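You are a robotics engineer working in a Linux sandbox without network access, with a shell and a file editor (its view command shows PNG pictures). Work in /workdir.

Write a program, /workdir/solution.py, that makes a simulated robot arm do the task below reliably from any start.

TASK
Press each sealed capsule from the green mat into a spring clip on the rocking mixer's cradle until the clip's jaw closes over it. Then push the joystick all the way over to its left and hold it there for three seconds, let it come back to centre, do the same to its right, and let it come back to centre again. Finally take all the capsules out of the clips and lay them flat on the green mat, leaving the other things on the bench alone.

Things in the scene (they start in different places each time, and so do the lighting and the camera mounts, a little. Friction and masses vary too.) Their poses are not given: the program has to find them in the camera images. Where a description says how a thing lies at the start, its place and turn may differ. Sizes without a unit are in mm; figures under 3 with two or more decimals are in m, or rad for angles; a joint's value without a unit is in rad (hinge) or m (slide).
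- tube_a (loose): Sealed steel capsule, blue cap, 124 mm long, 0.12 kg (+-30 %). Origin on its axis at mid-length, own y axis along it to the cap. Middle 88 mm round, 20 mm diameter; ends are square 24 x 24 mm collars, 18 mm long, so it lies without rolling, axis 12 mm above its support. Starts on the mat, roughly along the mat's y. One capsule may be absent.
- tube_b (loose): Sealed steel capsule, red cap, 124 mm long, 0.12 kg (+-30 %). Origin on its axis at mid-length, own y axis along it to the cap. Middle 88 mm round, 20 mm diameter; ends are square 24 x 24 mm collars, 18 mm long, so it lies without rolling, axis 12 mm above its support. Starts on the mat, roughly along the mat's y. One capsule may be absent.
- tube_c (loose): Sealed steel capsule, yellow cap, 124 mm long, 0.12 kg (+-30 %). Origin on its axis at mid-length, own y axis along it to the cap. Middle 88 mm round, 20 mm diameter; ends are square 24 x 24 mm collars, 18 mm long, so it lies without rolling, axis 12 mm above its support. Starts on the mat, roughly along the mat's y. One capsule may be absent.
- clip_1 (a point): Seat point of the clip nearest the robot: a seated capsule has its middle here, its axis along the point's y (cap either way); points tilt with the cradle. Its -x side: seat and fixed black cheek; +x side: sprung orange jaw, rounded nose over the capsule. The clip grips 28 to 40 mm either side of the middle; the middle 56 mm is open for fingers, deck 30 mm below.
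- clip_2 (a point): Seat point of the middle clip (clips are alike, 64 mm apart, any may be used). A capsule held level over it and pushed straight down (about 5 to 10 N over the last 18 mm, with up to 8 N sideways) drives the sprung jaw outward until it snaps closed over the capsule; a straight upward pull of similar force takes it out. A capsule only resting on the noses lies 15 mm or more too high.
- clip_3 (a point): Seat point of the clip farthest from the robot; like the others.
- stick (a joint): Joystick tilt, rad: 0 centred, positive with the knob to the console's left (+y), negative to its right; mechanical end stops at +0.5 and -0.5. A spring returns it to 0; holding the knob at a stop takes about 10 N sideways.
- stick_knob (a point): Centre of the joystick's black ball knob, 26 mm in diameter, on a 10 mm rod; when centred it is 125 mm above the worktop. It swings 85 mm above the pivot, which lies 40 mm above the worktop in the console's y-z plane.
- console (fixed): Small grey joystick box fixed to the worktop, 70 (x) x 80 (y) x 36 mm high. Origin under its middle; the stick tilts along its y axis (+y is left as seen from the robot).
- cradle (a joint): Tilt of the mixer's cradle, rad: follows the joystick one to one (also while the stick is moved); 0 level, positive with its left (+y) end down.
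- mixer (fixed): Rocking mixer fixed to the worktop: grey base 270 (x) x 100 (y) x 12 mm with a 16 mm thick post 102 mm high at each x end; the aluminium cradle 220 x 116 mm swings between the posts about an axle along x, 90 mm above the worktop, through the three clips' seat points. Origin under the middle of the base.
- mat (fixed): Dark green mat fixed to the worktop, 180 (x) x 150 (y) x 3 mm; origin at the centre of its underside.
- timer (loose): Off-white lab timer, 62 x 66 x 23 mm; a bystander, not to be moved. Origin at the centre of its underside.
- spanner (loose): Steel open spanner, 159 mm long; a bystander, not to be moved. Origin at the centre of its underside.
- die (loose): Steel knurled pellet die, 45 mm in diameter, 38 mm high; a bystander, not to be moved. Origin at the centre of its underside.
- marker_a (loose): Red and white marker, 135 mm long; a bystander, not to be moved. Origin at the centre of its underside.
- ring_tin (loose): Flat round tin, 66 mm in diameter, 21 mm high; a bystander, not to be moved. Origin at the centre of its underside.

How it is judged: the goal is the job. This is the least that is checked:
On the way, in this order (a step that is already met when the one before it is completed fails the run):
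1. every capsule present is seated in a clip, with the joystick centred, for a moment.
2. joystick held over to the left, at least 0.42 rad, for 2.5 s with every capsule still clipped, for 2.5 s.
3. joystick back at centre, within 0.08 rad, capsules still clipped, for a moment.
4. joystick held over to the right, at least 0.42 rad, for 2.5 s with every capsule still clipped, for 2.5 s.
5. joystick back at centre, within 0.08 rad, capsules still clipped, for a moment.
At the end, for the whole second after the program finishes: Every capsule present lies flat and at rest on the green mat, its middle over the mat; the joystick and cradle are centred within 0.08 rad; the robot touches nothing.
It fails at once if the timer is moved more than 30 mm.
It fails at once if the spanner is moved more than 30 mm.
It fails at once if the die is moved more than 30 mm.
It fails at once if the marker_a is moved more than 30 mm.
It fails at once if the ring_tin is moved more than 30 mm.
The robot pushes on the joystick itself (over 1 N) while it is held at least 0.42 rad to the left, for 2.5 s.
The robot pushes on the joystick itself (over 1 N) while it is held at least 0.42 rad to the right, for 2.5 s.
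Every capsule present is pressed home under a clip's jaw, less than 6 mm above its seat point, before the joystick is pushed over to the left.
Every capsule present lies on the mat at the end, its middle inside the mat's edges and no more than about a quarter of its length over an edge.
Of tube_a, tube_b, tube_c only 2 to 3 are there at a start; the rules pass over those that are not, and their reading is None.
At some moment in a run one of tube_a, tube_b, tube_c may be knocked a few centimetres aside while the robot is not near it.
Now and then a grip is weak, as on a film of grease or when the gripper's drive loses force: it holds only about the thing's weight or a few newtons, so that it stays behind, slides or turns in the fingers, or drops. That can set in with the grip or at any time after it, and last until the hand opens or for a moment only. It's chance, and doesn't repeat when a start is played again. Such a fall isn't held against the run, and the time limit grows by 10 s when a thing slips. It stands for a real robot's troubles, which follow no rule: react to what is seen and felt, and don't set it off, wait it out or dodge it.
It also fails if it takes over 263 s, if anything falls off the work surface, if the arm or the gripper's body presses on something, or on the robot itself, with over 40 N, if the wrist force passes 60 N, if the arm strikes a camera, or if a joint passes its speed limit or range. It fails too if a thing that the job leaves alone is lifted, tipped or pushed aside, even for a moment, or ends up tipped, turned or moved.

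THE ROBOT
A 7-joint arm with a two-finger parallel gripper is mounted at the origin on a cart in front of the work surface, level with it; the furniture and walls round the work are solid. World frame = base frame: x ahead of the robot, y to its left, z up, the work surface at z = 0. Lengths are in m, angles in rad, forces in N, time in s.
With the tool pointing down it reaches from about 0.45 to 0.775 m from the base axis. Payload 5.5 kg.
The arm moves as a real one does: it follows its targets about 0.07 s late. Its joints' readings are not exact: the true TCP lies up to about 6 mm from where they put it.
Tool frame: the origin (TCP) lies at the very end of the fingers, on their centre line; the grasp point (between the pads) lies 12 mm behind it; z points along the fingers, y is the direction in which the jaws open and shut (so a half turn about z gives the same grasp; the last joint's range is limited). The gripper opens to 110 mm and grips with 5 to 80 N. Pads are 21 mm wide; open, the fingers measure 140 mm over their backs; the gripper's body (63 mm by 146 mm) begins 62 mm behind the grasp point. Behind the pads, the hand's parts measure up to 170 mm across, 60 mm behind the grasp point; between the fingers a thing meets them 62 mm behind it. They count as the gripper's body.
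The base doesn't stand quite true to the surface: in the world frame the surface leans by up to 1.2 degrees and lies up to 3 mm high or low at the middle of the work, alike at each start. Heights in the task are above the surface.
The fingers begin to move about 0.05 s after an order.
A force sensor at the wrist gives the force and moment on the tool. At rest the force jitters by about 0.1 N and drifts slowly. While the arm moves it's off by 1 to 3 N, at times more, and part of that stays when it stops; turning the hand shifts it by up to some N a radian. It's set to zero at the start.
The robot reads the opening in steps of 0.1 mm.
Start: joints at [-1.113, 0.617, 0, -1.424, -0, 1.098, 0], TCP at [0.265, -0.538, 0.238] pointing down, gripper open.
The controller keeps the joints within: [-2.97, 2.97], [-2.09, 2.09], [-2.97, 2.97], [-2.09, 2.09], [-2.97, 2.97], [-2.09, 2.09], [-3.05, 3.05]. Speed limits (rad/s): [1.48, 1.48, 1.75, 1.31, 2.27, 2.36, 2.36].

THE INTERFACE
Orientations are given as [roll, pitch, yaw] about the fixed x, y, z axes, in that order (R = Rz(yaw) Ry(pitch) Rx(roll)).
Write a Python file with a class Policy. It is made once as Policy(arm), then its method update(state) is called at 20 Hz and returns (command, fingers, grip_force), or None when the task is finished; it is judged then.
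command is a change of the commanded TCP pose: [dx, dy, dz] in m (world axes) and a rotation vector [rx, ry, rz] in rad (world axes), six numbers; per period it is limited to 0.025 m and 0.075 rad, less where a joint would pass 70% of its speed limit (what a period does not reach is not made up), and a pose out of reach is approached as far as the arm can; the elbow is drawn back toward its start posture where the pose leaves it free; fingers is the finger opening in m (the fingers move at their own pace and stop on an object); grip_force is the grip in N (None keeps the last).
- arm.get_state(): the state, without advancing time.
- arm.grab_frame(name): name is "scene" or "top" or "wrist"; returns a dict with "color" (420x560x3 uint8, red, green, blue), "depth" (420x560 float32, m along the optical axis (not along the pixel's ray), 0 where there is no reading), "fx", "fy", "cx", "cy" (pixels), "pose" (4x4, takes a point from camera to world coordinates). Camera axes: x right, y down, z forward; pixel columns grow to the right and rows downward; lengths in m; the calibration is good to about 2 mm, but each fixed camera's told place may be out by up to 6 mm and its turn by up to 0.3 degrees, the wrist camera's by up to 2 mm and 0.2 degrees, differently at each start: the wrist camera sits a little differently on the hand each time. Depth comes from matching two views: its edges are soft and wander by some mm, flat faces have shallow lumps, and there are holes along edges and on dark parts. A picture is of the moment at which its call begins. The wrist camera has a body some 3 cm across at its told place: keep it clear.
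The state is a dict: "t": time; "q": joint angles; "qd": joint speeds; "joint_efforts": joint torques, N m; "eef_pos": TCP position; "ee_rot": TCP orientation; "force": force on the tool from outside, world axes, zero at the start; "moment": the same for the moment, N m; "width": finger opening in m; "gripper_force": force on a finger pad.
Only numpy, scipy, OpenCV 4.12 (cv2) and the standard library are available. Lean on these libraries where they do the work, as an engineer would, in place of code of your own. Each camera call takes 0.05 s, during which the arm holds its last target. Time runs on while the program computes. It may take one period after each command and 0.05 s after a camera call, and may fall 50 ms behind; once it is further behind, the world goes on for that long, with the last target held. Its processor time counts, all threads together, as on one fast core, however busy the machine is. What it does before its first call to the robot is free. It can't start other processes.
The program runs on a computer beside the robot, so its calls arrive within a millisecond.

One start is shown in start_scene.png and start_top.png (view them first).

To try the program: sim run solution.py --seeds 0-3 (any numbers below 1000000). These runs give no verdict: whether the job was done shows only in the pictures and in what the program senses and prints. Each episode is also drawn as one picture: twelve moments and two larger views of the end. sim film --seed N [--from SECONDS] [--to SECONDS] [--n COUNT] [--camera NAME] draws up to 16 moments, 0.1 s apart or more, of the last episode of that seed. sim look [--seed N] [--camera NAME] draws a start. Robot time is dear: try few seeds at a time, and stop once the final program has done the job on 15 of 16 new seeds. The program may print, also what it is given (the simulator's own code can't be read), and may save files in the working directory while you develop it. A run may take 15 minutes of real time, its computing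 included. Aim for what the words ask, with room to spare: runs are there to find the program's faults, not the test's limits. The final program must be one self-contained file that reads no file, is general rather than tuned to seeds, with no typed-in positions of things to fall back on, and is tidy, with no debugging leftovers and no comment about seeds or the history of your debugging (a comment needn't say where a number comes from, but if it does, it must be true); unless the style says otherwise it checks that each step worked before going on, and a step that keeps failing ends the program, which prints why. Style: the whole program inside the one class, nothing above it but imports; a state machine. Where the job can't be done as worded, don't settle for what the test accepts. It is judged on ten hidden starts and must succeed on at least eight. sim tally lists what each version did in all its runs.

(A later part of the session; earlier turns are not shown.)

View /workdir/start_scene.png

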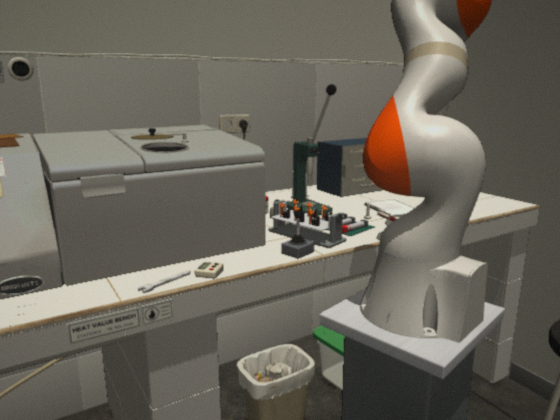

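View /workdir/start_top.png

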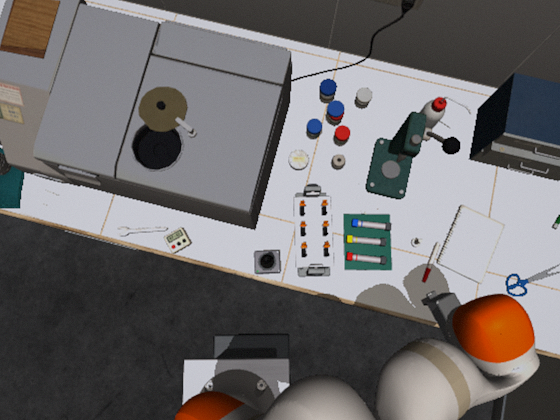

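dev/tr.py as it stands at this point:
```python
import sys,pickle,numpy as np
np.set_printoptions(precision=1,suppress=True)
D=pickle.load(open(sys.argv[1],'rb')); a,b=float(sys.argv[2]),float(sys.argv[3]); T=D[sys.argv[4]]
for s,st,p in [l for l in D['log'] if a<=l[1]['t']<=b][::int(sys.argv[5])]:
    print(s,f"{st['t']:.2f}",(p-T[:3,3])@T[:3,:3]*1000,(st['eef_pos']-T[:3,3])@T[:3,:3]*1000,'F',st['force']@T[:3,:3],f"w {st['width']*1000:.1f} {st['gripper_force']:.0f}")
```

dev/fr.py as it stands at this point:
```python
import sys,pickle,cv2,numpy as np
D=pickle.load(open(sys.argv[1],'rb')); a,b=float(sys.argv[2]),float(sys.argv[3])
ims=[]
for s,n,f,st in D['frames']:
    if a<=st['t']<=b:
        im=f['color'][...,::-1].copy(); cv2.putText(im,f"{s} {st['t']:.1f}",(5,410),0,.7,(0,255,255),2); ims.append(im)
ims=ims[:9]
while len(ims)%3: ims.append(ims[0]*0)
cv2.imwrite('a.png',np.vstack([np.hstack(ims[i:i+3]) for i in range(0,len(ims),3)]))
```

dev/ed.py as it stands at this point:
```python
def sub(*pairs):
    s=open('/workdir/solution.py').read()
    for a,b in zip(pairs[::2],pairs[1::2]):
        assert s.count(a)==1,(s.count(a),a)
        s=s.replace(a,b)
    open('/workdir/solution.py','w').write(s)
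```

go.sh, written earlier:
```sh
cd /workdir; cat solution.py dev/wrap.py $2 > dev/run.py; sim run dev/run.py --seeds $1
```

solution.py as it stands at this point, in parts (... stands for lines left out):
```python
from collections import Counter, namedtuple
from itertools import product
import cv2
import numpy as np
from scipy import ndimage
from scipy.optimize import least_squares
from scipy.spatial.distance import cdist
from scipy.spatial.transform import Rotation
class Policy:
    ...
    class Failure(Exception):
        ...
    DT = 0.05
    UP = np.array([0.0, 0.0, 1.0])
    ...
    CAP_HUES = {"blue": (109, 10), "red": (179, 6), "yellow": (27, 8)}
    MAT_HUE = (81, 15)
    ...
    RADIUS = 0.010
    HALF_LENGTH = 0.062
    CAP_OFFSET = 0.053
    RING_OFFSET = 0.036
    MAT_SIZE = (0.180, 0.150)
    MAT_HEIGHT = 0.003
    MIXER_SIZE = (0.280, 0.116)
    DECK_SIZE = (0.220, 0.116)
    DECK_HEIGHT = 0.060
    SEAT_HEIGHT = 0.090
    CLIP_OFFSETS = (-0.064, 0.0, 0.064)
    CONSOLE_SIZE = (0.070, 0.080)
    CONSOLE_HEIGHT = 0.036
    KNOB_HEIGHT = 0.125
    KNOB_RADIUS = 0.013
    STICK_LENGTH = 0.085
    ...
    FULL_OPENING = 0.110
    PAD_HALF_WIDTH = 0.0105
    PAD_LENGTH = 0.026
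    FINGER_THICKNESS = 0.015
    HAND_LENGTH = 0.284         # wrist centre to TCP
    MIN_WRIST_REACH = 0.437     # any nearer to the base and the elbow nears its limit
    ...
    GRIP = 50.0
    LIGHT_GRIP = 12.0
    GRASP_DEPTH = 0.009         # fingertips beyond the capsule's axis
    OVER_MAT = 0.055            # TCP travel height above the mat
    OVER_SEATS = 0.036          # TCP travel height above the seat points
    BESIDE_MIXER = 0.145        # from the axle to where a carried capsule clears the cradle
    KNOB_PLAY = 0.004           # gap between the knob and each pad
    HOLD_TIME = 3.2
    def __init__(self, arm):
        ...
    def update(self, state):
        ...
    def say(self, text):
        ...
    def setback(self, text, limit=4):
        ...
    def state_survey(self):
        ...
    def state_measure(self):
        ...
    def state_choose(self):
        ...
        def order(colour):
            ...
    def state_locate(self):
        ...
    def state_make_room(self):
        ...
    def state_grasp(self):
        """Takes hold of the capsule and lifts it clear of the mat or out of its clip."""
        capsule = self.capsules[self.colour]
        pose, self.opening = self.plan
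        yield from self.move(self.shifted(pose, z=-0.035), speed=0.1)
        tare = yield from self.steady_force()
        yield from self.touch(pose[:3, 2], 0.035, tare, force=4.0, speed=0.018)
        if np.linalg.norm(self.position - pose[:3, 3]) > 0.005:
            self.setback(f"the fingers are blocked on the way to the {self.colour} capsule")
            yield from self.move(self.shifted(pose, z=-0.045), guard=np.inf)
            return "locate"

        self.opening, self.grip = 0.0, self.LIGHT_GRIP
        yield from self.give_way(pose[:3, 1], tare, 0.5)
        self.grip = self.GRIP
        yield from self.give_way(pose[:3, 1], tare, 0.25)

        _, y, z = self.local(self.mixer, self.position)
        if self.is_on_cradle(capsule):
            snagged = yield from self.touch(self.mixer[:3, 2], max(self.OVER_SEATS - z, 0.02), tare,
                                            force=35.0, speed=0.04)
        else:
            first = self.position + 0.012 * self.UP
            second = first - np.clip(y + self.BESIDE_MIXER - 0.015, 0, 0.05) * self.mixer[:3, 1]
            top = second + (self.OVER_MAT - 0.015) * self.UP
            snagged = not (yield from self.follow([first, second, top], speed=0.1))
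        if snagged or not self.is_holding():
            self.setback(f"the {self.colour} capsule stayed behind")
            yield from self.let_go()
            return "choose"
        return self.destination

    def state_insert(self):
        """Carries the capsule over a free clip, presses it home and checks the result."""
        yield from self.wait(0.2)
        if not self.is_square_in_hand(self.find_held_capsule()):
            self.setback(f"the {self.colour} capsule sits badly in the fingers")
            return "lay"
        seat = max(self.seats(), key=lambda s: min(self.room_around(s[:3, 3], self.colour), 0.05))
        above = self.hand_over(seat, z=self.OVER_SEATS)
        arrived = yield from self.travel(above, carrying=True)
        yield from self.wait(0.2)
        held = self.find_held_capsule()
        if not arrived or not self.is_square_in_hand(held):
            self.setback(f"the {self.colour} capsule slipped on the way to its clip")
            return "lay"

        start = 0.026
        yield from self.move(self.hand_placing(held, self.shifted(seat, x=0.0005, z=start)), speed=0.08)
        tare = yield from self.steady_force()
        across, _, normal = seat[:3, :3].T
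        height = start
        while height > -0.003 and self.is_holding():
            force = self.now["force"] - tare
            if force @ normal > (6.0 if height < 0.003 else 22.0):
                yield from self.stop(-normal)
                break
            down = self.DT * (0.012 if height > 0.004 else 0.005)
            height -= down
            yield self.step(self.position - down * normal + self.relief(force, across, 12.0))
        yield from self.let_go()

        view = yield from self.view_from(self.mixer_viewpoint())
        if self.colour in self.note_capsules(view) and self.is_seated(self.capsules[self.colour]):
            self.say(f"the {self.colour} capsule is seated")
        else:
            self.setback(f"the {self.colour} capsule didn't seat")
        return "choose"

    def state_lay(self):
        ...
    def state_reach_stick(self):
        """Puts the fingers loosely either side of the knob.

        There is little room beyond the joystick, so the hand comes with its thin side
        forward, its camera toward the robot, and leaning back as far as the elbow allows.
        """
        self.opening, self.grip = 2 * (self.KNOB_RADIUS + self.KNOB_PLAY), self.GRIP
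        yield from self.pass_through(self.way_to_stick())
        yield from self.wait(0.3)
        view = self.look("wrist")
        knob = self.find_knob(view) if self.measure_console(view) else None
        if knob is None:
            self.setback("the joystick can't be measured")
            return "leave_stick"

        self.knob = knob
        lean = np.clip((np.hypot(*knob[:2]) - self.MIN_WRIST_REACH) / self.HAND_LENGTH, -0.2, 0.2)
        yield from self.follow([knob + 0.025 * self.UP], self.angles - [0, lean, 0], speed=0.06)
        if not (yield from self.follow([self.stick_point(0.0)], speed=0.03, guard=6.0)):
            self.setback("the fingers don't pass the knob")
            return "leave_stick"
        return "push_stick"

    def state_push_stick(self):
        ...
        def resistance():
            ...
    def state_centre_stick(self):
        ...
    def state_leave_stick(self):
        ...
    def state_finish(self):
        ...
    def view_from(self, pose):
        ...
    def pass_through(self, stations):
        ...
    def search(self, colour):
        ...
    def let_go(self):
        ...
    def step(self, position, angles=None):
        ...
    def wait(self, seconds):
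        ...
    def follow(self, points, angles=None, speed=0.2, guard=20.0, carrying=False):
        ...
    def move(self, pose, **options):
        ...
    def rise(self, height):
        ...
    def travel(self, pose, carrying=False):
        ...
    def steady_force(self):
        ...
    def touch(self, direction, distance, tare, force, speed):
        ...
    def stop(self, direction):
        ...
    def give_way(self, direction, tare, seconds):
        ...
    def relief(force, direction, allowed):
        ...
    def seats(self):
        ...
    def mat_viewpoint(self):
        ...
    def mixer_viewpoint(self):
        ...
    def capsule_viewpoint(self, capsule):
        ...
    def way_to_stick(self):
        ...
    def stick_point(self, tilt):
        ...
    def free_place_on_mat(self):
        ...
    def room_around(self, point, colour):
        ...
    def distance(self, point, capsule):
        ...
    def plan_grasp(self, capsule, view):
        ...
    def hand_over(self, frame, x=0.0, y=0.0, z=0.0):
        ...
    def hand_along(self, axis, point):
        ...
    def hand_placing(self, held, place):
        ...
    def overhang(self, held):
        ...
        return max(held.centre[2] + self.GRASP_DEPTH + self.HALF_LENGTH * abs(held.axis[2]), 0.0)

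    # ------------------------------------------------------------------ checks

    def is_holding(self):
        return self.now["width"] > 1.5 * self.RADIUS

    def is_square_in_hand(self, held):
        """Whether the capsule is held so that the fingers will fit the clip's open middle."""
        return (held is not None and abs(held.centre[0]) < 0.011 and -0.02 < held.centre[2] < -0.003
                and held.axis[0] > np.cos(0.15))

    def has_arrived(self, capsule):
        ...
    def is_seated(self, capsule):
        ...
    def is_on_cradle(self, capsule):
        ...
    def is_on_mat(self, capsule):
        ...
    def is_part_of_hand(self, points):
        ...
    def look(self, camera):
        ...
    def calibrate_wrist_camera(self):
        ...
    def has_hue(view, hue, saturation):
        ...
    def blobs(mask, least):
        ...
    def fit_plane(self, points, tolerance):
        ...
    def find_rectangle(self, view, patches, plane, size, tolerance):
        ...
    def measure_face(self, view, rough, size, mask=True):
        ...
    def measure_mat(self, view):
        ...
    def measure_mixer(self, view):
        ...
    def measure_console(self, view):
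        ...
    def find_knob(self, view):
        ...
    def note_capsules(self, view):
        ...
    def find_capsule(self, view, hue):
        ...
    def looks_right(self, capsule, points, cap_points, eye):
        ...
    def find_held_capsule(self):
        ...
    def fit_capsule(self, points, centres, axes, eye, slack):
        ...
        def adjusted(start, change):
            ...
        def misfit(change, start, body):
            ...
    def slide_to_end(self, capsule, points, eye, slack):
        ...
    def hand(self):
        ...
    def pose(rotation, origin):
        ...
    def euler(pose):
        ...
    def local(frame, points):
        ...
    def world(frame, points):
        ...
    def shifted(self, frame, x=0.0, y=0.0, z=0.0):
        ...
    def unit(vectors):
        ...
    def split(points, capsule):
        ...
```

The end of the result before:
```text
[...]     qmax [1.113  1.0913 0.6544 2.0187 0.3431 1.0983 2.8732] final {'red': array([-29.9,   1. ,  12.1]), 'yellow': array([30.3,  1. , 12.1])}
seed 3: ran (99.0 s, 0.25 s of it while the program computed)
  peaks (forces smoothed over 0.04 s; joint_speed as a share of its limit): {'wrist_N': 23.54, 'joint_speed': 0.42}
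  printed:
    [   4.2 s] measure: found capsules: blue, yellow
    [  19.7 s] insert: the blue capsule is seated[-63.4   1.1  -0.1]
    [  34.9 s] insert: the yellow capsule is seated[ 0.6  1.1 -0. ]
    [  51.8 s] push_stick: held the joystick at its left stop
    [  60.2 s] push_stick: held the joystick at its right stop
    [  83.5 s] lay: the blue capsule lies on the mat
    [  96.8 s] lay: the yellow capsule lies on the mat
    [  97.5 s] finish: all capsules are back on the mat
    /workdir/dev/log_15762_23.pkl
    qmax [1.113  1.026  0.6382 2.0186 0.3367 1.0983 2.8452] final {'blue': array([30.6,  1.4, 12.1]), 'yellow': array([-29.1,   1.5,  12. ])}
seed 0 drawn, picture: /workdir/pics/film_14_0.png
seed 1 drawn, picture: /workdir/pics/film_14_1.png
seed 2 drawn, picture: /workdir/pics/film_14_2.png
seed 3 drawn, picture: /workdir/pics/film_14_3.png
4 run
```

```bash
cd /workdir/dev; python3 tr.py log_15786_50.pkl 86.2 88.8 mixer 2; python3 tr.py log_15786_50.pkl 93.8 96.2 mixer 2;python3 tr.py log_15773_32.pkl 23.5 26.2 mat 2; python3 fr.py log_15786_50.pkl 38 104
```

View /workdir/dev/a.png

```text
grasp 86.22 [-0.4  0.8 -7.2] [-0.4  0.8 -5.3] F [0.5 0.5 0.1] w 36.1 0
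grasp 86.32 [-0.4  0.8 -9. ] [-0.4  0.7 -7.1] F [ 0.8 -0.   0. ] w 36.1 0
grasp 86.42 [-0.4  0.8 -9. ] [-0.4  0.8 -8.7] F [ 0.3  0.2 -0.1] w 36.1 0
grasp 86.52 [-0.4  0.8 -9. ] [-0.5  0.8 -9. ] F [0.2 0.1 0.5] w 19.6 12
grasp 86.62 [-0.4  0.8 -9. ] [-0.5  0.8 -9. ] F [0.2 0.1 0.2] w 19.6 12
grasp 86.72 [-0.4  0.8 -9. ] [-0.4  0.8 -9. ] F [ 0.3  0.  -0. ] w 19.7 6
grasp 86.82 [-0.4  0.8 -9. ] [-0.4  0.8 -9. ] F [0.2 0.1 0.1] w 19.9 5
grasp 86.92 [-0.4  0.8 -9. ] [-0.4  0.8 -9. ] F [0.2 0.  0.2] w 19.9 5
grasp 87.02 [-0.4  0.8 -9. ] [-0.4  0.8 -9. ] F [0.3 0.1 0.1] w 19.9 5
grasp 87.12 [-0.4  0.8 -7.1] [-0.4  0.8 -9. ] F [0.3 0.  0.1] w 19.9 5
grasp 87.22 [-0.4  0.8 -3.1] [-0.5  0.8 -7.4] F [-0.   0.3 -0.8] w 19.9 5
grasp 87.32 [-0.4  0.8  0.8] [-0.5  0.8 -3.5] F [ 0.1  0.6 -0.8] w 19.9 5
grasp 87.42 [-0.4  0.8  4.7] [-0.4  0.8  0.4] F [-0.3  0.4 -0.6] w 19.7 5
grasp 87.52 [-0.4  0.8  8.6] [-0.4  0.7  4.4] F [-0.4 -0.4  4. ] w 17.5 5
grasp 87.62 [-0.4  0.8 12.5] [-0.2  0.7  8.5] F [ 0.1 -0.1  9.6] w 9.7 6
grasp 87.72 [-0.4  0.8 16.4] [-0.4  0.7 12.3] F [ 0.1  0.3 -0.1] w 1.3 0
grasp 87.82 [-0.4  0.8 20.3] [-0.4  0.8 16.1] F [0.2 0.1 0.3] w 0.4 0
grasp 87.92 [-0.4  0.8 24.3] [-0.4  0.8 20. ] F [-0.1 -0.4  0.8] w 0.4 0
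grasp 88.02 [-0.4  0.8 28.2] [-0.4  0.8 23.9] F [-0.1 -0.1  0. ] w 0.4 0
grasp 88.12 [-0.4  0.8 32.1] [-0.4  0.8 27.9] F [ 0.8 -0.3 -0.6] w 0.4 0
grasp 88.22 [-0.4  0.8 36. ] [-0.4  0.8 31.8] F [ 0.5 -0.2 -0.2] w 0.4 0
grasp 88.32 [-0.4  0.8 36. ] [-0.4  0.7 35.4] F [ 0.3 -0.2  1.5] w 0.4 0
grasp 88.42 [-0.4  0.8 36. ] [-0.4  0.7 36.1] F [ 0.2  0.1 -0.1] w 24.3 0
grasp 88.52 [-0.4  0.8 36. ] [-0.4  0.8 36. ] F [ 0.2  0.2 -0. ] w 32.8 0
grasp 88.62 [-0.4  0.8 36. ] [-0.4  0.8 36. ] F [ 0.2  0.1 -0.1] w 33.8 0
grasp 88.72 [-0.4  0.8 36.6] [-0.4  0.8 36. ] F [ 0.2  0.3 -0. ] w 33.9 0
grasp 93.83 [ 0.1  0.5 -6.3] [ 0.1  0.5 -4.4] F [ 0.3 -0.   0.2] w 36.1 0
grasp 93.92 [ 0.1  0.5 -8.1] [ 0.1  0.5 -6.2] F [ 0.4 -0.2 -0. ] w 36.1 0
grasp 94.03 [ 0.1  0.4 -9. ] [ 0.1  0.5 -8. ] F [-0.   0.   0.4] w 36.1 0
grasp 94.12 [ 0.1  0.4 -9. ] [ 0.   0.5 -9. ] F [ 0.1 -0.   0.6] w 26.8 0
grasp 94.22 [ 0.1  0.4 -9. ] [ 0.1  0.5 -9. ] F [0.  0.  0.5] w 19.6 12
grasp 94.33 [ 0.1  0.4 -9. ] [ 0.1  0.5 -9. ] F [0.  0.1 0.3] w 19.6 12
grasp 94.42 [ 0.1  0.4 -9. ] [ 0.1  0.5 -9. ] F [0.2 0.2 0.3] w 19.6 12
grasp 94.53 [ 0.1  0.4 -9. ] [ 0.1  0.5 -9. ] F [0.1 0.1 0.3] w 19.6 12
grasp 94.62 [ 0.1  0.4 -9. ] [ 0.1  0.5 -9. ] F [0.1 0.  0.3] w 19.6 14
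grasp 94.72 [ 0.1  0.4 -9. ] [ 0.1  0.5 -9. ] F [0.1 0.1 0.3] w 19.6 14
grasp 94.83 [ 0.1  0.4 -5.1] [-0.   0.5 -8.7] F [ 0.1 -0.1 -2.4] w 19.6 14
grasp 94.92 [ 0.1  0.4 -1.2] [-0.   0.5 -5.5] F [-0.1 -0.  -1.2] w 19.6 14
grasp 95.03 [0.1 0.4 2.7] [-0.   0.5 -1.6] F [-0.5 -0.1 -1.3] w 19.6 14
grasp 95.12 [0.1 0.4 6.6] [0.1 0.4 2.5] F [-0.8  0.1  5.9] w 18.6 14
grasp 95.22 [ 0.1  0.4 10.6] [0.3 0.3 6.7] F [-2.4  0.9 19.9] w 12.9 16
grasp 95.33 [ 0.1  0.4 14.5] [ 0.4  0.3 10.7] F [ 0.4  0.1 -0.4] w 2.3 0
grasp 95.42 [ 0.1  0.4 18.4] [ 0.1  0.4 14.2] F [ 0.4 -0.2 -0.7] w 0.4 0
grasp 95.53 [ 0.1  0.4 22.3] [ 0.1  0.5 18.1] F [0.2 0.3 0.5] w 0.4 0
grasp 95.62 [ 0.1  0.4 26.2] [ 0.1  0.5 22. ] F [-0.4 -0.2 -0.6] w 0.4 0
grasp 95.72 [ 0.1  0.4 30.1] [ 0.1  0.5 25.9] F [ 0.3  0.1 -0.1] w 0.4 0
grasp 95.83 [ 0.1  0.4 34. ] [ 0.1  0.5 29.8] F [-0.2 -0.1 -0. ] w 0.4 0
grasp 95.92 [ 0.1  0.4 36. ] [ 0.1  0.5 33.7] F [-0.3  0.3  0.4] w 0.4 0
grasp 96.03 [ 0.1  0.4 36. ] [ 0.2  0.4 36. ] F [0.2 0.  0.5] w 9.5 0
grasp 96.12 [ 0.1  0.4 36. ] [ 0.1  0.4 36. ] F [0.2 0.3 0. ] w 30.5 0
grasp 23.52 [18.9  1.6  6.7] [18.9  1.6  8.6] F [-0.5 -0.2  0.5] w 36.1 0
grasp 23.62 [19.   1.6  4.9] [18.9  1.6  6.8] F [ 0.1 -0.1  0.3] w 36.1 0
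grasp 23.73 [19.   1.6  3.1] [19.   1.6  5. ] F [-0.  -0.2  0.5] w 36.1 0
grasp 23.82 [19.   1.6  3.1] [18.9  1.6  3.4] F [-0.2 -0.5 -0.1] w 36.1 0
grasp 23.93 [19.   1.6  3.1] [18.9  1.6  3.1] F [-0.4 -0.2  0.5] w 19.6 12
grasp 24.02 [19.   1.6  3.1] [18.9  1.6  3.1] F [-0.4 -0.2  0.1] w 19.6 12
grasp 24.12 [19.   1.6  3.1] [18.9  1.6  3.1] F [-0.1 -0.2  0.3] w 19.9 3
grasp 24.23 [19.   1.6  3.1] [18.9  1.6  3.1] F [-0.3 -0.2  0.4] w 19.9 2
grasp 24.32 [19.   1.6  3.1] [18.9  1.6  3.1] F [-0.3 -0.2  0.3] w 19.9 2
grasp 24.43 [19.   1.6  3.1] [18.9  1.6  3.1] F [-0.3 -0.2  0.4] w 19.9 2
grasp 24.52 [19.   1.6  3.2] [18.9  1.6  3.1] F [-0.3 -0.2  0.4] w 19.9 2
grasp 24.62 [19.   1.6  4.7] [18.9  1.6  3.2] F [-0.1 -0.3  0. ] w 19.9 2
grasp 24.73 [18.9  1.6  9.4] [18.9  1.6  4.6] F [ 0.  -0.7 -1.2] w 19.9 2
grasp 24.82 [18.9  1.6 17.4] [18.8  1.7  9. ] F [-0.3  0.3 -1.4] w 19.9 2
grasp 24.93 [18.9  1.6 26.7] [18.8  1.7 16.7] F [-0.7  0.7  0. ] w 18.0 2
grasp 25.02 [18.8  1.6 36.2] [18.8  1.6 26. ] F [-0.2  0.8 -1. ] w 3.4 0
grasp 25.12 [18.8  1.6 45.1] [18.8  1.6 35.4] F [-0.3  0.3 -0.4] w 0.4 0
grasp 25.23 [18.7  1.6 51.6] [18.8  1.6 44.3] F [0.1 0.  0.1] w 0.4 0
grasp 25.32 [18.7  1.6 54.5] [18.8  1.6 51. ] F [-0.7 -0.5 -0.1] w 0.4 0
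grasp 25.43 [18.7  1.7 55.1] [18.8  1.6 54.3] F [-0.1 -0.1  0.5] w 0.4 0
grasp 25.52 [18.7  1.7 55.1] [18.8  1.6 55.1] F [-0.3 -0.2  0.3] w 0.4 0
grasp 25.62 [18.7  1.7 55.1] [18.7  1.6 55.1] F [-0.3 -0.2  0.1] w 24.3 0
grasp 25.73 [18.7  1.7 55.1] [18.7  1.6 55.1] F [-0.3 -0.2  0.1] w 32.8 0
grasp 25.82 [18.7  1.7 55.1] [18.7  1.7 55.1] F [-0.4 -0.3  0. ] w 33.8 0
grasp 25.93 [18.7  1.7 55.6] [18.7  1.7 55.1] F [-0.2 -0.2 -0. ] w 33.9 0
grasp 26.02 [18.7  1.6 58.4] [18.7  1.7 55.6] F [-0.4 -0.2 -0.2] w 33.9 0
grasp 26.12 [18.7  1.6 64.5] [18.6  1.7 58.2] F [-0.7 -0.5 -0.8] w 33.9 0
```

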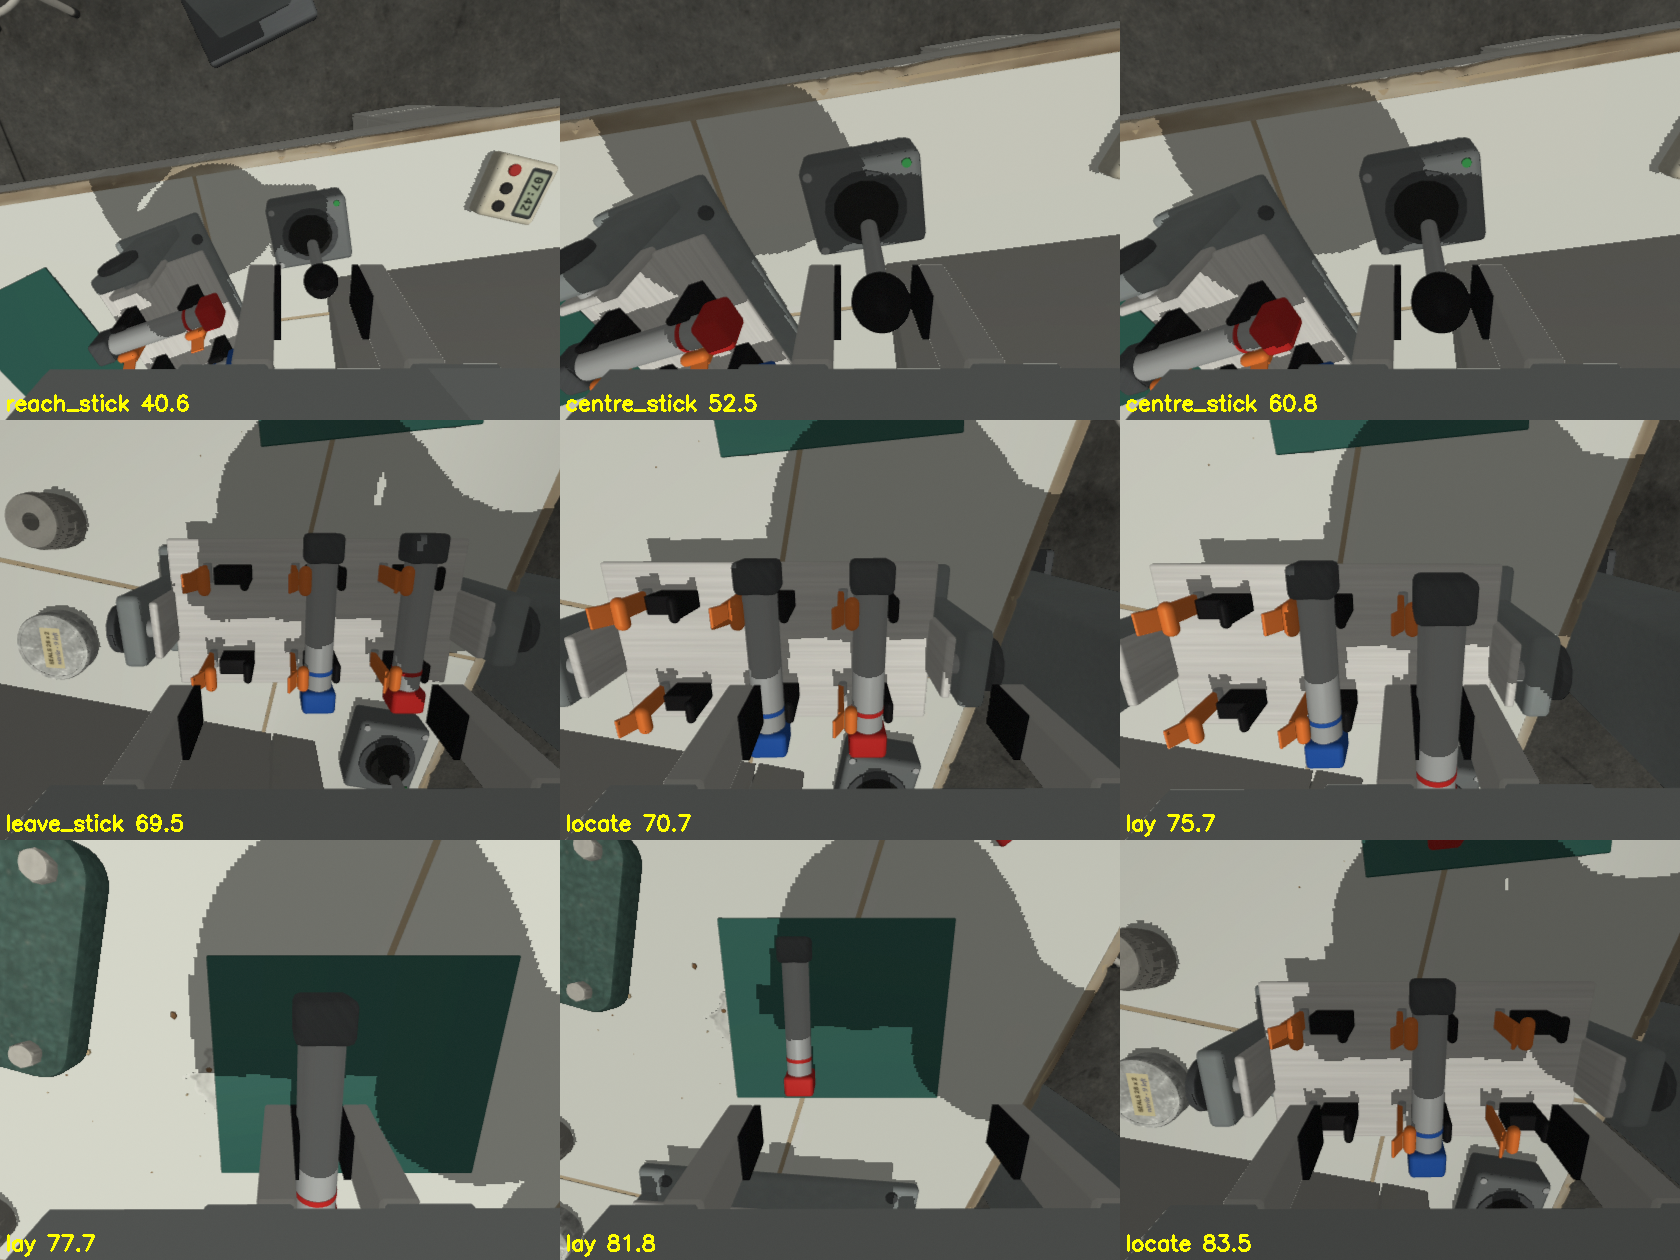

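```bash
cd /workdir/dev; python3 - <<'E'
from ed import sub
sub('''        self.opening, self.grip = 2 * (self.KNOB_RADIUS + self.KNOB_PLAY), self.GRIP
        yield from self.pass_through(self.way_to_stick())
''','''        self.opening, self.grip = 0.08, self.GRIP
        yield from self.pass_through(self.way_to_stick())
''',
'''        self.knob = knob
''','''        self.knob = knob
        self.opening = 2 * (self.KNOB_RADIUS + self.KNOB_PLAY)
''',
'''        yield from self.give_way(pose[:3, 1], tare, 0.25)
''','''        yield from self.give_way(pose[:3, 1], tare, 0.25)
        if not self.is_firm():
            self.setback(f"no firm grip on the {self.colour} capsule", limit=6)
            yield from self.let_go()
            return "locate"
''',
'''        if not self.is_square_in_hand(self.find_held_capsule()):''','''        if not (self.is_firm() and self.is_square_in_hand(self.find_held_capsule())):''',
'''    def is_square_in_hand''','''    def is_firm(self):
        return self.is_holding() and self.now["gripper_force"] > self.GRIP / 2

    def is_square_in_hand''')
E
cat > drop.py <<'E'

_Q=Policy
class Policy(_Q):
    def __init__(s,arm):
        super().__init__(arm); s.rng=np.random.default_rng(); s.left={'insert':2,'lay':2}; s.at=s.rng.uniform(-.15,-.01); s.until=-1; s.py=None
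    def state_reach_stick(s):
        s.sides=[]; yield np.zeros(6); return 'choose'
    def update(s,st):
        r=super().update(st)
        if r is None or s.mixer is None: return r
        y=s.local(s.mixer,st['eef_pos'])[1]
        if s.left.get(s.state) and s.state==s.destination and s.opening==0 and s.is_holding() and (y-s.at)*(s.py-s.at)<0:
            print('  INJECT drop',round(st['t'],1),round(y,3)); s.left[s.state]-=1; s.until=st['t']+.2; s.at=s.rng.uniform(-.15,-.01)
        s.py=y
        return (r[0],.023,r[2]) if st['t']<s.until else r
    def plan_grasp(s,c,v):
        g=super().plan_grasp(c,v)
        if not(s.is_seated(c) or abs(c.centre[2]-.015)<.005 and abs(c.axis[1])>.98): print('   plan',round(s.now['t'],1),s.colour,(s.local(s.mixer,c.centre)*1000).round(),c.axis.round(2),g and (g.opening,(s.local(g.pose,c.centre)*1000).round()))
        return g
E
rm -f log_*; sh go.sh 5-8 dev/drop.py
```

```text
seed 5: ran (106.86 s, 0.76 s of it while the program computed)
  peaks (forces smoothed over 0.04 s; joint_speed as a share of its limit): {'wrist_N': 23.46, 'joint_speed': 0.58}
  printed:
    [   4.3 s] measure: found capsules: red, yellow
    [  10.1 s] grasp: no firm grip on the red capsule
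      INJECT drop 17.9 -0.08
      INJECT drop 18.3 -0.009
       held 18.6 None
    [  18.6 s] insert: the red capsule slipped on the way to its clip
    [  18.8 s] lay: the red capsule dropped
       plan 22.3 red [-67. -26.   8.] [-0.02  0.99  0.11] (0.036, array([-18.,  -0.,  -9.]))
       held 27.1 (array([-18.2,  -0.1,  -8.9]), array([ 1.    , -0.0009,  0.0006]))
    [  27.1 s] insert: the red capsule sits badly in the fingers
       held 27.4 (array([-18.2,  -0.1,  -8.9]), array([ 1.    ,  0.0007, -0.0001]))
       held 29.4 (array([-18.2,  -0.2,  -8.9]), array([ 1.    ,  0.001 , -0.0001]))
    [  33.5 s] lay: the red capsule lies on the mat
    [  47.5 s] insert: the yellow capsule didn't seat[ -24.5 -176.5  -74.9]
    [  63.0 s] insert: the red capsule is seated[ 0.7  1.2 -0. ]
      INJECT drop 70.0 -0.107
    [  70.5 s] lay: the yellow capsule dropped
    [  83.7 s] lay: the yellow capsule lies on the mat
      INJECT drop 91.1 -0.106
    [  91.6 s] lay: the red capsule dropped
    [ 104.6 s] lay: the red capsule lies on the mat
    [ 105.4 s] finish: all capsules are back on the mat
    /workdir/dev/log_16055_73.pkl
    qmax [1.113  1.1419 0.0763 1.711  0.0826 1.0983 1.319 ] final {'red': array([-29.5,   1.3,  12. ]), 'yellow': array([29.2,  2.6, 12. ])}
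seed 6: stopped at 58.33 s: the force at the wrist passed 60 N (58.33 s, 0.2 s of it while the program computed)
  peaks (forces smoothed over 0.04 s; joint_speed as a share of its limit): {'wrist_N': 65.2, 'joint_speed': 0.42}
  printed:
    [   4.0 s] measure: found capsules: red, yellow
      INJECT drop 12.2 -0.098
      INJECT drop 12.3 -0.088
       held 12.8 None
    [  12.8 s] insert: the red capsule slipped on the way to its clip
    [  13.0 s] lay: the red capsule dropped
       plan 16.8 red [-87. -98. -78.] [-0.99 -0.17  0.  ] None
    [  16.8 s] locate: no room for the fingers at the red capsule
    [  40.0 s] insert: the yellow capsule is seated[-63.6   1.   -0. ]
    [  42.1 s] locate: the red capsule has moved
       plan 43.5 red [-74. -64. -78.] [-0.99  0.1   0.  ] None
    [  43.5 s] locate: no room for the fingers at the red capsule
       plan 53.2 red [-73. -64. -78.] [-1.    0.09  0.  ] None
    [  53.2 s] locate: no room for the fingers at the red capsule
seed 7: stopped at 165.93 s: the program stopped with an error, or used up its computing time (165.93 s, 1.68 s of it while the program computed)
  peaks (forces smoothed over 0.04 s; joint_speed as a share of its limit): {'wrist_N': 17.67, 'joint_speed': 0.64}
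  printed:
    Traceback (most recent call last):
      File "/workdir/dev/run.py", line 990, in update
        r=super().update(st)
      File "/workdir/dev/run.py", line 972, in update
        pickle.dump(dict(log=s.log,frames=s.frames,mat=s.mat,mixer=s.mixer,console=s.console,knob=s.knob,shift=s.camera_shift),open(n,'wb'))
        ~~~~~~~~~~~^^^^^^^^^^^^^^^^^^^^^^^^^^^^^^^^^^^^^^^^^^^^^^^^^^^^^^^^^^^^^^^^^^^^^^^^^^^^^^^^^^^^^^^^^^^^^^^^^^^^^^^^^^^^^^^^^^^^^^^^^
    OSError: [Errno 27] File too large
    [   4.1 s] measure: found capsules: blue, red, yellow
      INJECT drop 11.9 -0.1
       held 12.4 None
    [  12.4 s] insert: the red capsule slipped on the way to its clip
    [  12.6 s] lay: the red capsule dropped
       plan 16.4 red [-66. -67. -30.] [-0.29  0.41  0.87] (0.036, array([ 24.,   0., -27.]))
    [  20.9 s] grasp: no firm grip on the red capsule
       plan 23.6 red [-65. -67. -30.] [-0.28  0.41  0.87] (0.036, array([ 24.,  -0., -27.]))
       held 29.8 None
    [  29.8 s] insert: the red capsule sits badly in the fingers
       held 30.0 None
       held 32.4 None
    [  46.0 s] lay: the red capsule doesn't lie well on the mat
      INJECT drop 52.9 -0.1
       held 53.4 None
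    [  53.4 s] insert: the red capsule slipped on the way to its clip
    [  53.6 s] lay: the red capsule dropped
       plan 57.4 red [-57. -67. -30.] [-0.25  0.43  0.87] None
    [  57.4 s] locate: no room for the fingers at the red capsule
       plan 66.2 red [ -88. -114.  -76.] [-0.77  0.64 -0.02] (0.036, array([-0.,  0., -9.]))
    [  79.7 s] insert: the red capsule is seated[-63.2   1.   -0. ]
    [  94.4 s] insert: the yellow capsule is seated[ 0.5  1.  -0. ]
    [ 101.3 s] insert: the blue capsule sits badly in the fingers
    [ 106.5 s] lay: the blue capsule lies on the mat
    [ 120.5 s] insert: the blue capsule is seated[63.9  2.2 -0.1]
      INJECT drop 127.6 -0.086
    [ 128.1 s] lay: the red capsule dropped
      INJECT drop 136.9 -0.148
    [ 137.4 s] lay: the red capsule dropped
    [ 152.3 s] lay: the yellow capsule lies on the mat
    [ 165.1 s] lay: the blue capsule lies on the mat
    [ 165.9 s] finish: all capsules are back on the mat
    /workdir/dev/log_16117_22.pkl
seed 8: ran (91.94 s, 0.39 s of it while the program computed)
  peaks (forces smoothed over 0.04 s; joint_speed as a share of its limit): {'wrist_N': 13.43, 'joint_speed': 0.42}
  printed:
    [   4.0 s] measure: found capsules: blue, yellow
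      INJECT drop 11.6 -0.128
      INJECT drop 11.7 -0.119
       held 12.2 None
    [  12.2 s] insert: the yellow capsule slipped on the way to its clip
    [  12.4 s] lay: the yellow capsule dropped
       plan 16.3 yellow [-148. -128.  -77.] [-0.51  0.86 -0.02] (0.036, array([-0., -0., -9.]))
    [  29.6 s] insert: the yellow capsule is seated[-63.    1.8  -0.2]
    [  44.3 s] insert: the blue capsule is seated[ 0.7  1.8 -0.2]
      INJECT drop 51.2 -0.085
      INJECT drop 51.5 -0.131
    [  52.0 s] lay: the yellow capsule dropped
       held 60.7 (array([ 6.9, -0.2, -8.5]), array([ 1.    , -0.0048,  0.0021]))
       held 61.8 (array([ 6.9, -0.2, -8.5]), array([ 1.    , -0.0048,  0.0018]))
    [  66.0 s] lay: the yellow capsule lies on the mat
    [  78.5 s] lay: the blue capsule lies on the mat
    [  89.7 s] lay: the yellow capsule lies on the mat
    [  90.5 s] finish: all capsules are back on the mat
    /workdir/dev/log_16042_84.pkl
    qmax [1.113  1.0885 0.1061 1.79   0.1544 1.0983 1.2675] final {'blue': array([-29.6,   1. ,  11.9]), 'yellow': array([30.1,  1. , 11.9])}
seed 5 drawn, picture: /workdir/pics/film_18_5.png
seed 6 drawn, picture: /workdir/pics/film_18_6.png
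seed 7 drawn, picture: /workdir/pics/film_18_7.png
seed 8 drawn, picture: /workdir/pics/film_18_8.png
4 run
```

```bash
cd /workdir; sim film --seed 6 --from 12 --to 58 --n 12 --camera wrist; sim film --seed 7 --from 15 --to 47 --n 12 --camera wrist; cd dev; python3 tr.py log_16055_73.pkl 41 47.5 mixer 4;  python3 fr.py log_16055_73.pkl 34 52
```

View /workdir/dev/a.png

```text
picture: /workdir/pics/part_1_6.png
picture: /workdir/pics/part_2_7.png
insert 41.00 [-64.  -0.  36.] [-64.   -0.4  36. ] F [ 0.3  0.2 -1.5] w 19.2 50
insert 41.20 [-64.    0.   35.9] [-64.   0.  36.] F [ 0.2 -0.5 -1.3] w 19.2 50
insert 41.45 [-63.9   0.   30.9] [-64.    0.   34.7] F [ 0.2  0.1 -0.5] w 19.2 50
insert 41.65 [-63.5   0.1  19.8] [-63.7   0.   25.5] F [-0.3 -0.2 -1.7] w 19.2 50
insert 41.85 [-63.4   0.1  17. ] [-63.6   0.1  17.6] F [ 0.   0.  -1.7] w 19.2 50
insert 42.05 [-63.4   0.1  17. ] [-63.5   0.1  17. ] F [ 0.1 -0.1 -1.2] w 19.2 50
insert 42.25 [-63.4   0.1  15.2] [-63.5   0.1  16.5] F [ 0.  -0.1 -1.3] w 19.2 50
insert 42.45 [-63.4   0.1  12.8] [-63.5   0.1  14.1] F [ 0.  -0.3 -1.7] w 19.2 50
insert 42.65 [-63.4   0.1  10.4] [-63.5   0.2  11.7] F [-0.1  1.9  0.3] w 19.2 50
insert 42.85 [-63.4   0.1   8. ] [-63.6   0.4   9.3] F [-1.3  3.5  0.7] w 19.2 50
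insert 43.05 [-63.4   0.1   5.6] [-64.    0.3   6.9] F [-7.3  2.6  5.6] w 19.2 50
insert 43.25 [-63.4   0.1   3.2] [-64.1   0.2   4.4] F [-8.5  0.9  3.7] w 19.2 50
insert 43.45 [-63.4   0.1   0.8] [-64.2   0.2   1.9] F [-9.2  0.4  2. ] w 19.2 50
insert 43.65 [-63.4   0.1  -1.6] [-64.3   0.2  -0.5] F [-8.7 -0.   0.1] w 19.2 50
insert 43.85 [-63.4   0.1  -4. ] [-64.3   0.2  -3. ] F [-8.   0.2 -1.4] w 19.2 50
insert 44.05 [-63.4   0.1  -5.7] [-64.2   0.3  -5.3] F [-7.4  1.4 -2.2] w 19.2 50
insert 44.25 [-63.4   0.1  -6.7] [-64.2   0.3  -6.4] F [-6.7  1.9 -2.5] w 19.2 50
insert 44.45 [-63.4   0.1  -7.7] [-64.1   0.4  -7.4] F [-6.1  2.7 -2.8] w 19.2 50
insert 44.65 [-63.4   0.1  -8.7] [-63.8   0.4  -8.3] F [-2.5  3.1 -1.2] w 19.2 50
insert 44.85 [-63.4   0.1  -9.7] [-63.5   0.4  -9.2] F [-0.4  3.6  3.6] w 19.2 50
insert 45.05 [-63.4   0.1  -9. ] [-63.4   0.2  -9. ] F [-0.  -0.3 -0.1] w 26.8 0
insert 45.25 [-63.4   0.1  -9. ] [-63.5   0.1  -9. ] F [ 0.1 -0.2  0.2] w 33.9 0
insert 45.45 [-63.4   0.1  -7.5] [-63.5   0.1  -8.9] F [ 0.3 -0.2 -0.4] w 33.9 0
insert 45.65 [-63.5   0.1   4.4] [-63.5   0.1  -3.4] F [ 0.3 -0.5 -0.8] w 33.9 0
insert 45.85 [-63.5   0.1  21.5] [-63.5   0.1  12.4] F [0.9 0.7 0.7] w 33.9 0
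insert 46.05 [-63.5   0.1  30.4] [-63.4   0.1  27.1] F [-0.2 -0.2  0.5] w 33.9 0
insert 46.25 [-63.5   0.1  32.2] [-63.4   0.1  31. ] F [ 0.2 -0.3  0.1] w 33.9 0
insert 46.45 [-62.7   0.3  51.2] [-63.6   0.2  37.9] F [ 1.  -0.  -2.1] w 98.0 0
insert 46.65 [-46.2   3.6  72.8] [-58.1   1.1  63.7] F [-1.9 -1.2  0.6] w 109.8 0
insert 46.85 [-10.6  10.8  75. ] [-30.1   6.7  74.8] F [ 0.3 -0.4 -0.5] w 110.1 0
insert 47.05 [ 8.8 14.8 75. ] [ 1.6 13.4 75. ] F [ 1.2 -0.3 -0.8] w 110.1 0
insert 47.25 [10. 15. 75.] [ 9.9 15.  75. ] F [ 0.1  0.2 -0.3] w 110.1 0
choose 47.45 [10. 15. 75.] [10. 15. 75.] F [-0.  -0.   0.1] w 110.1 0
```

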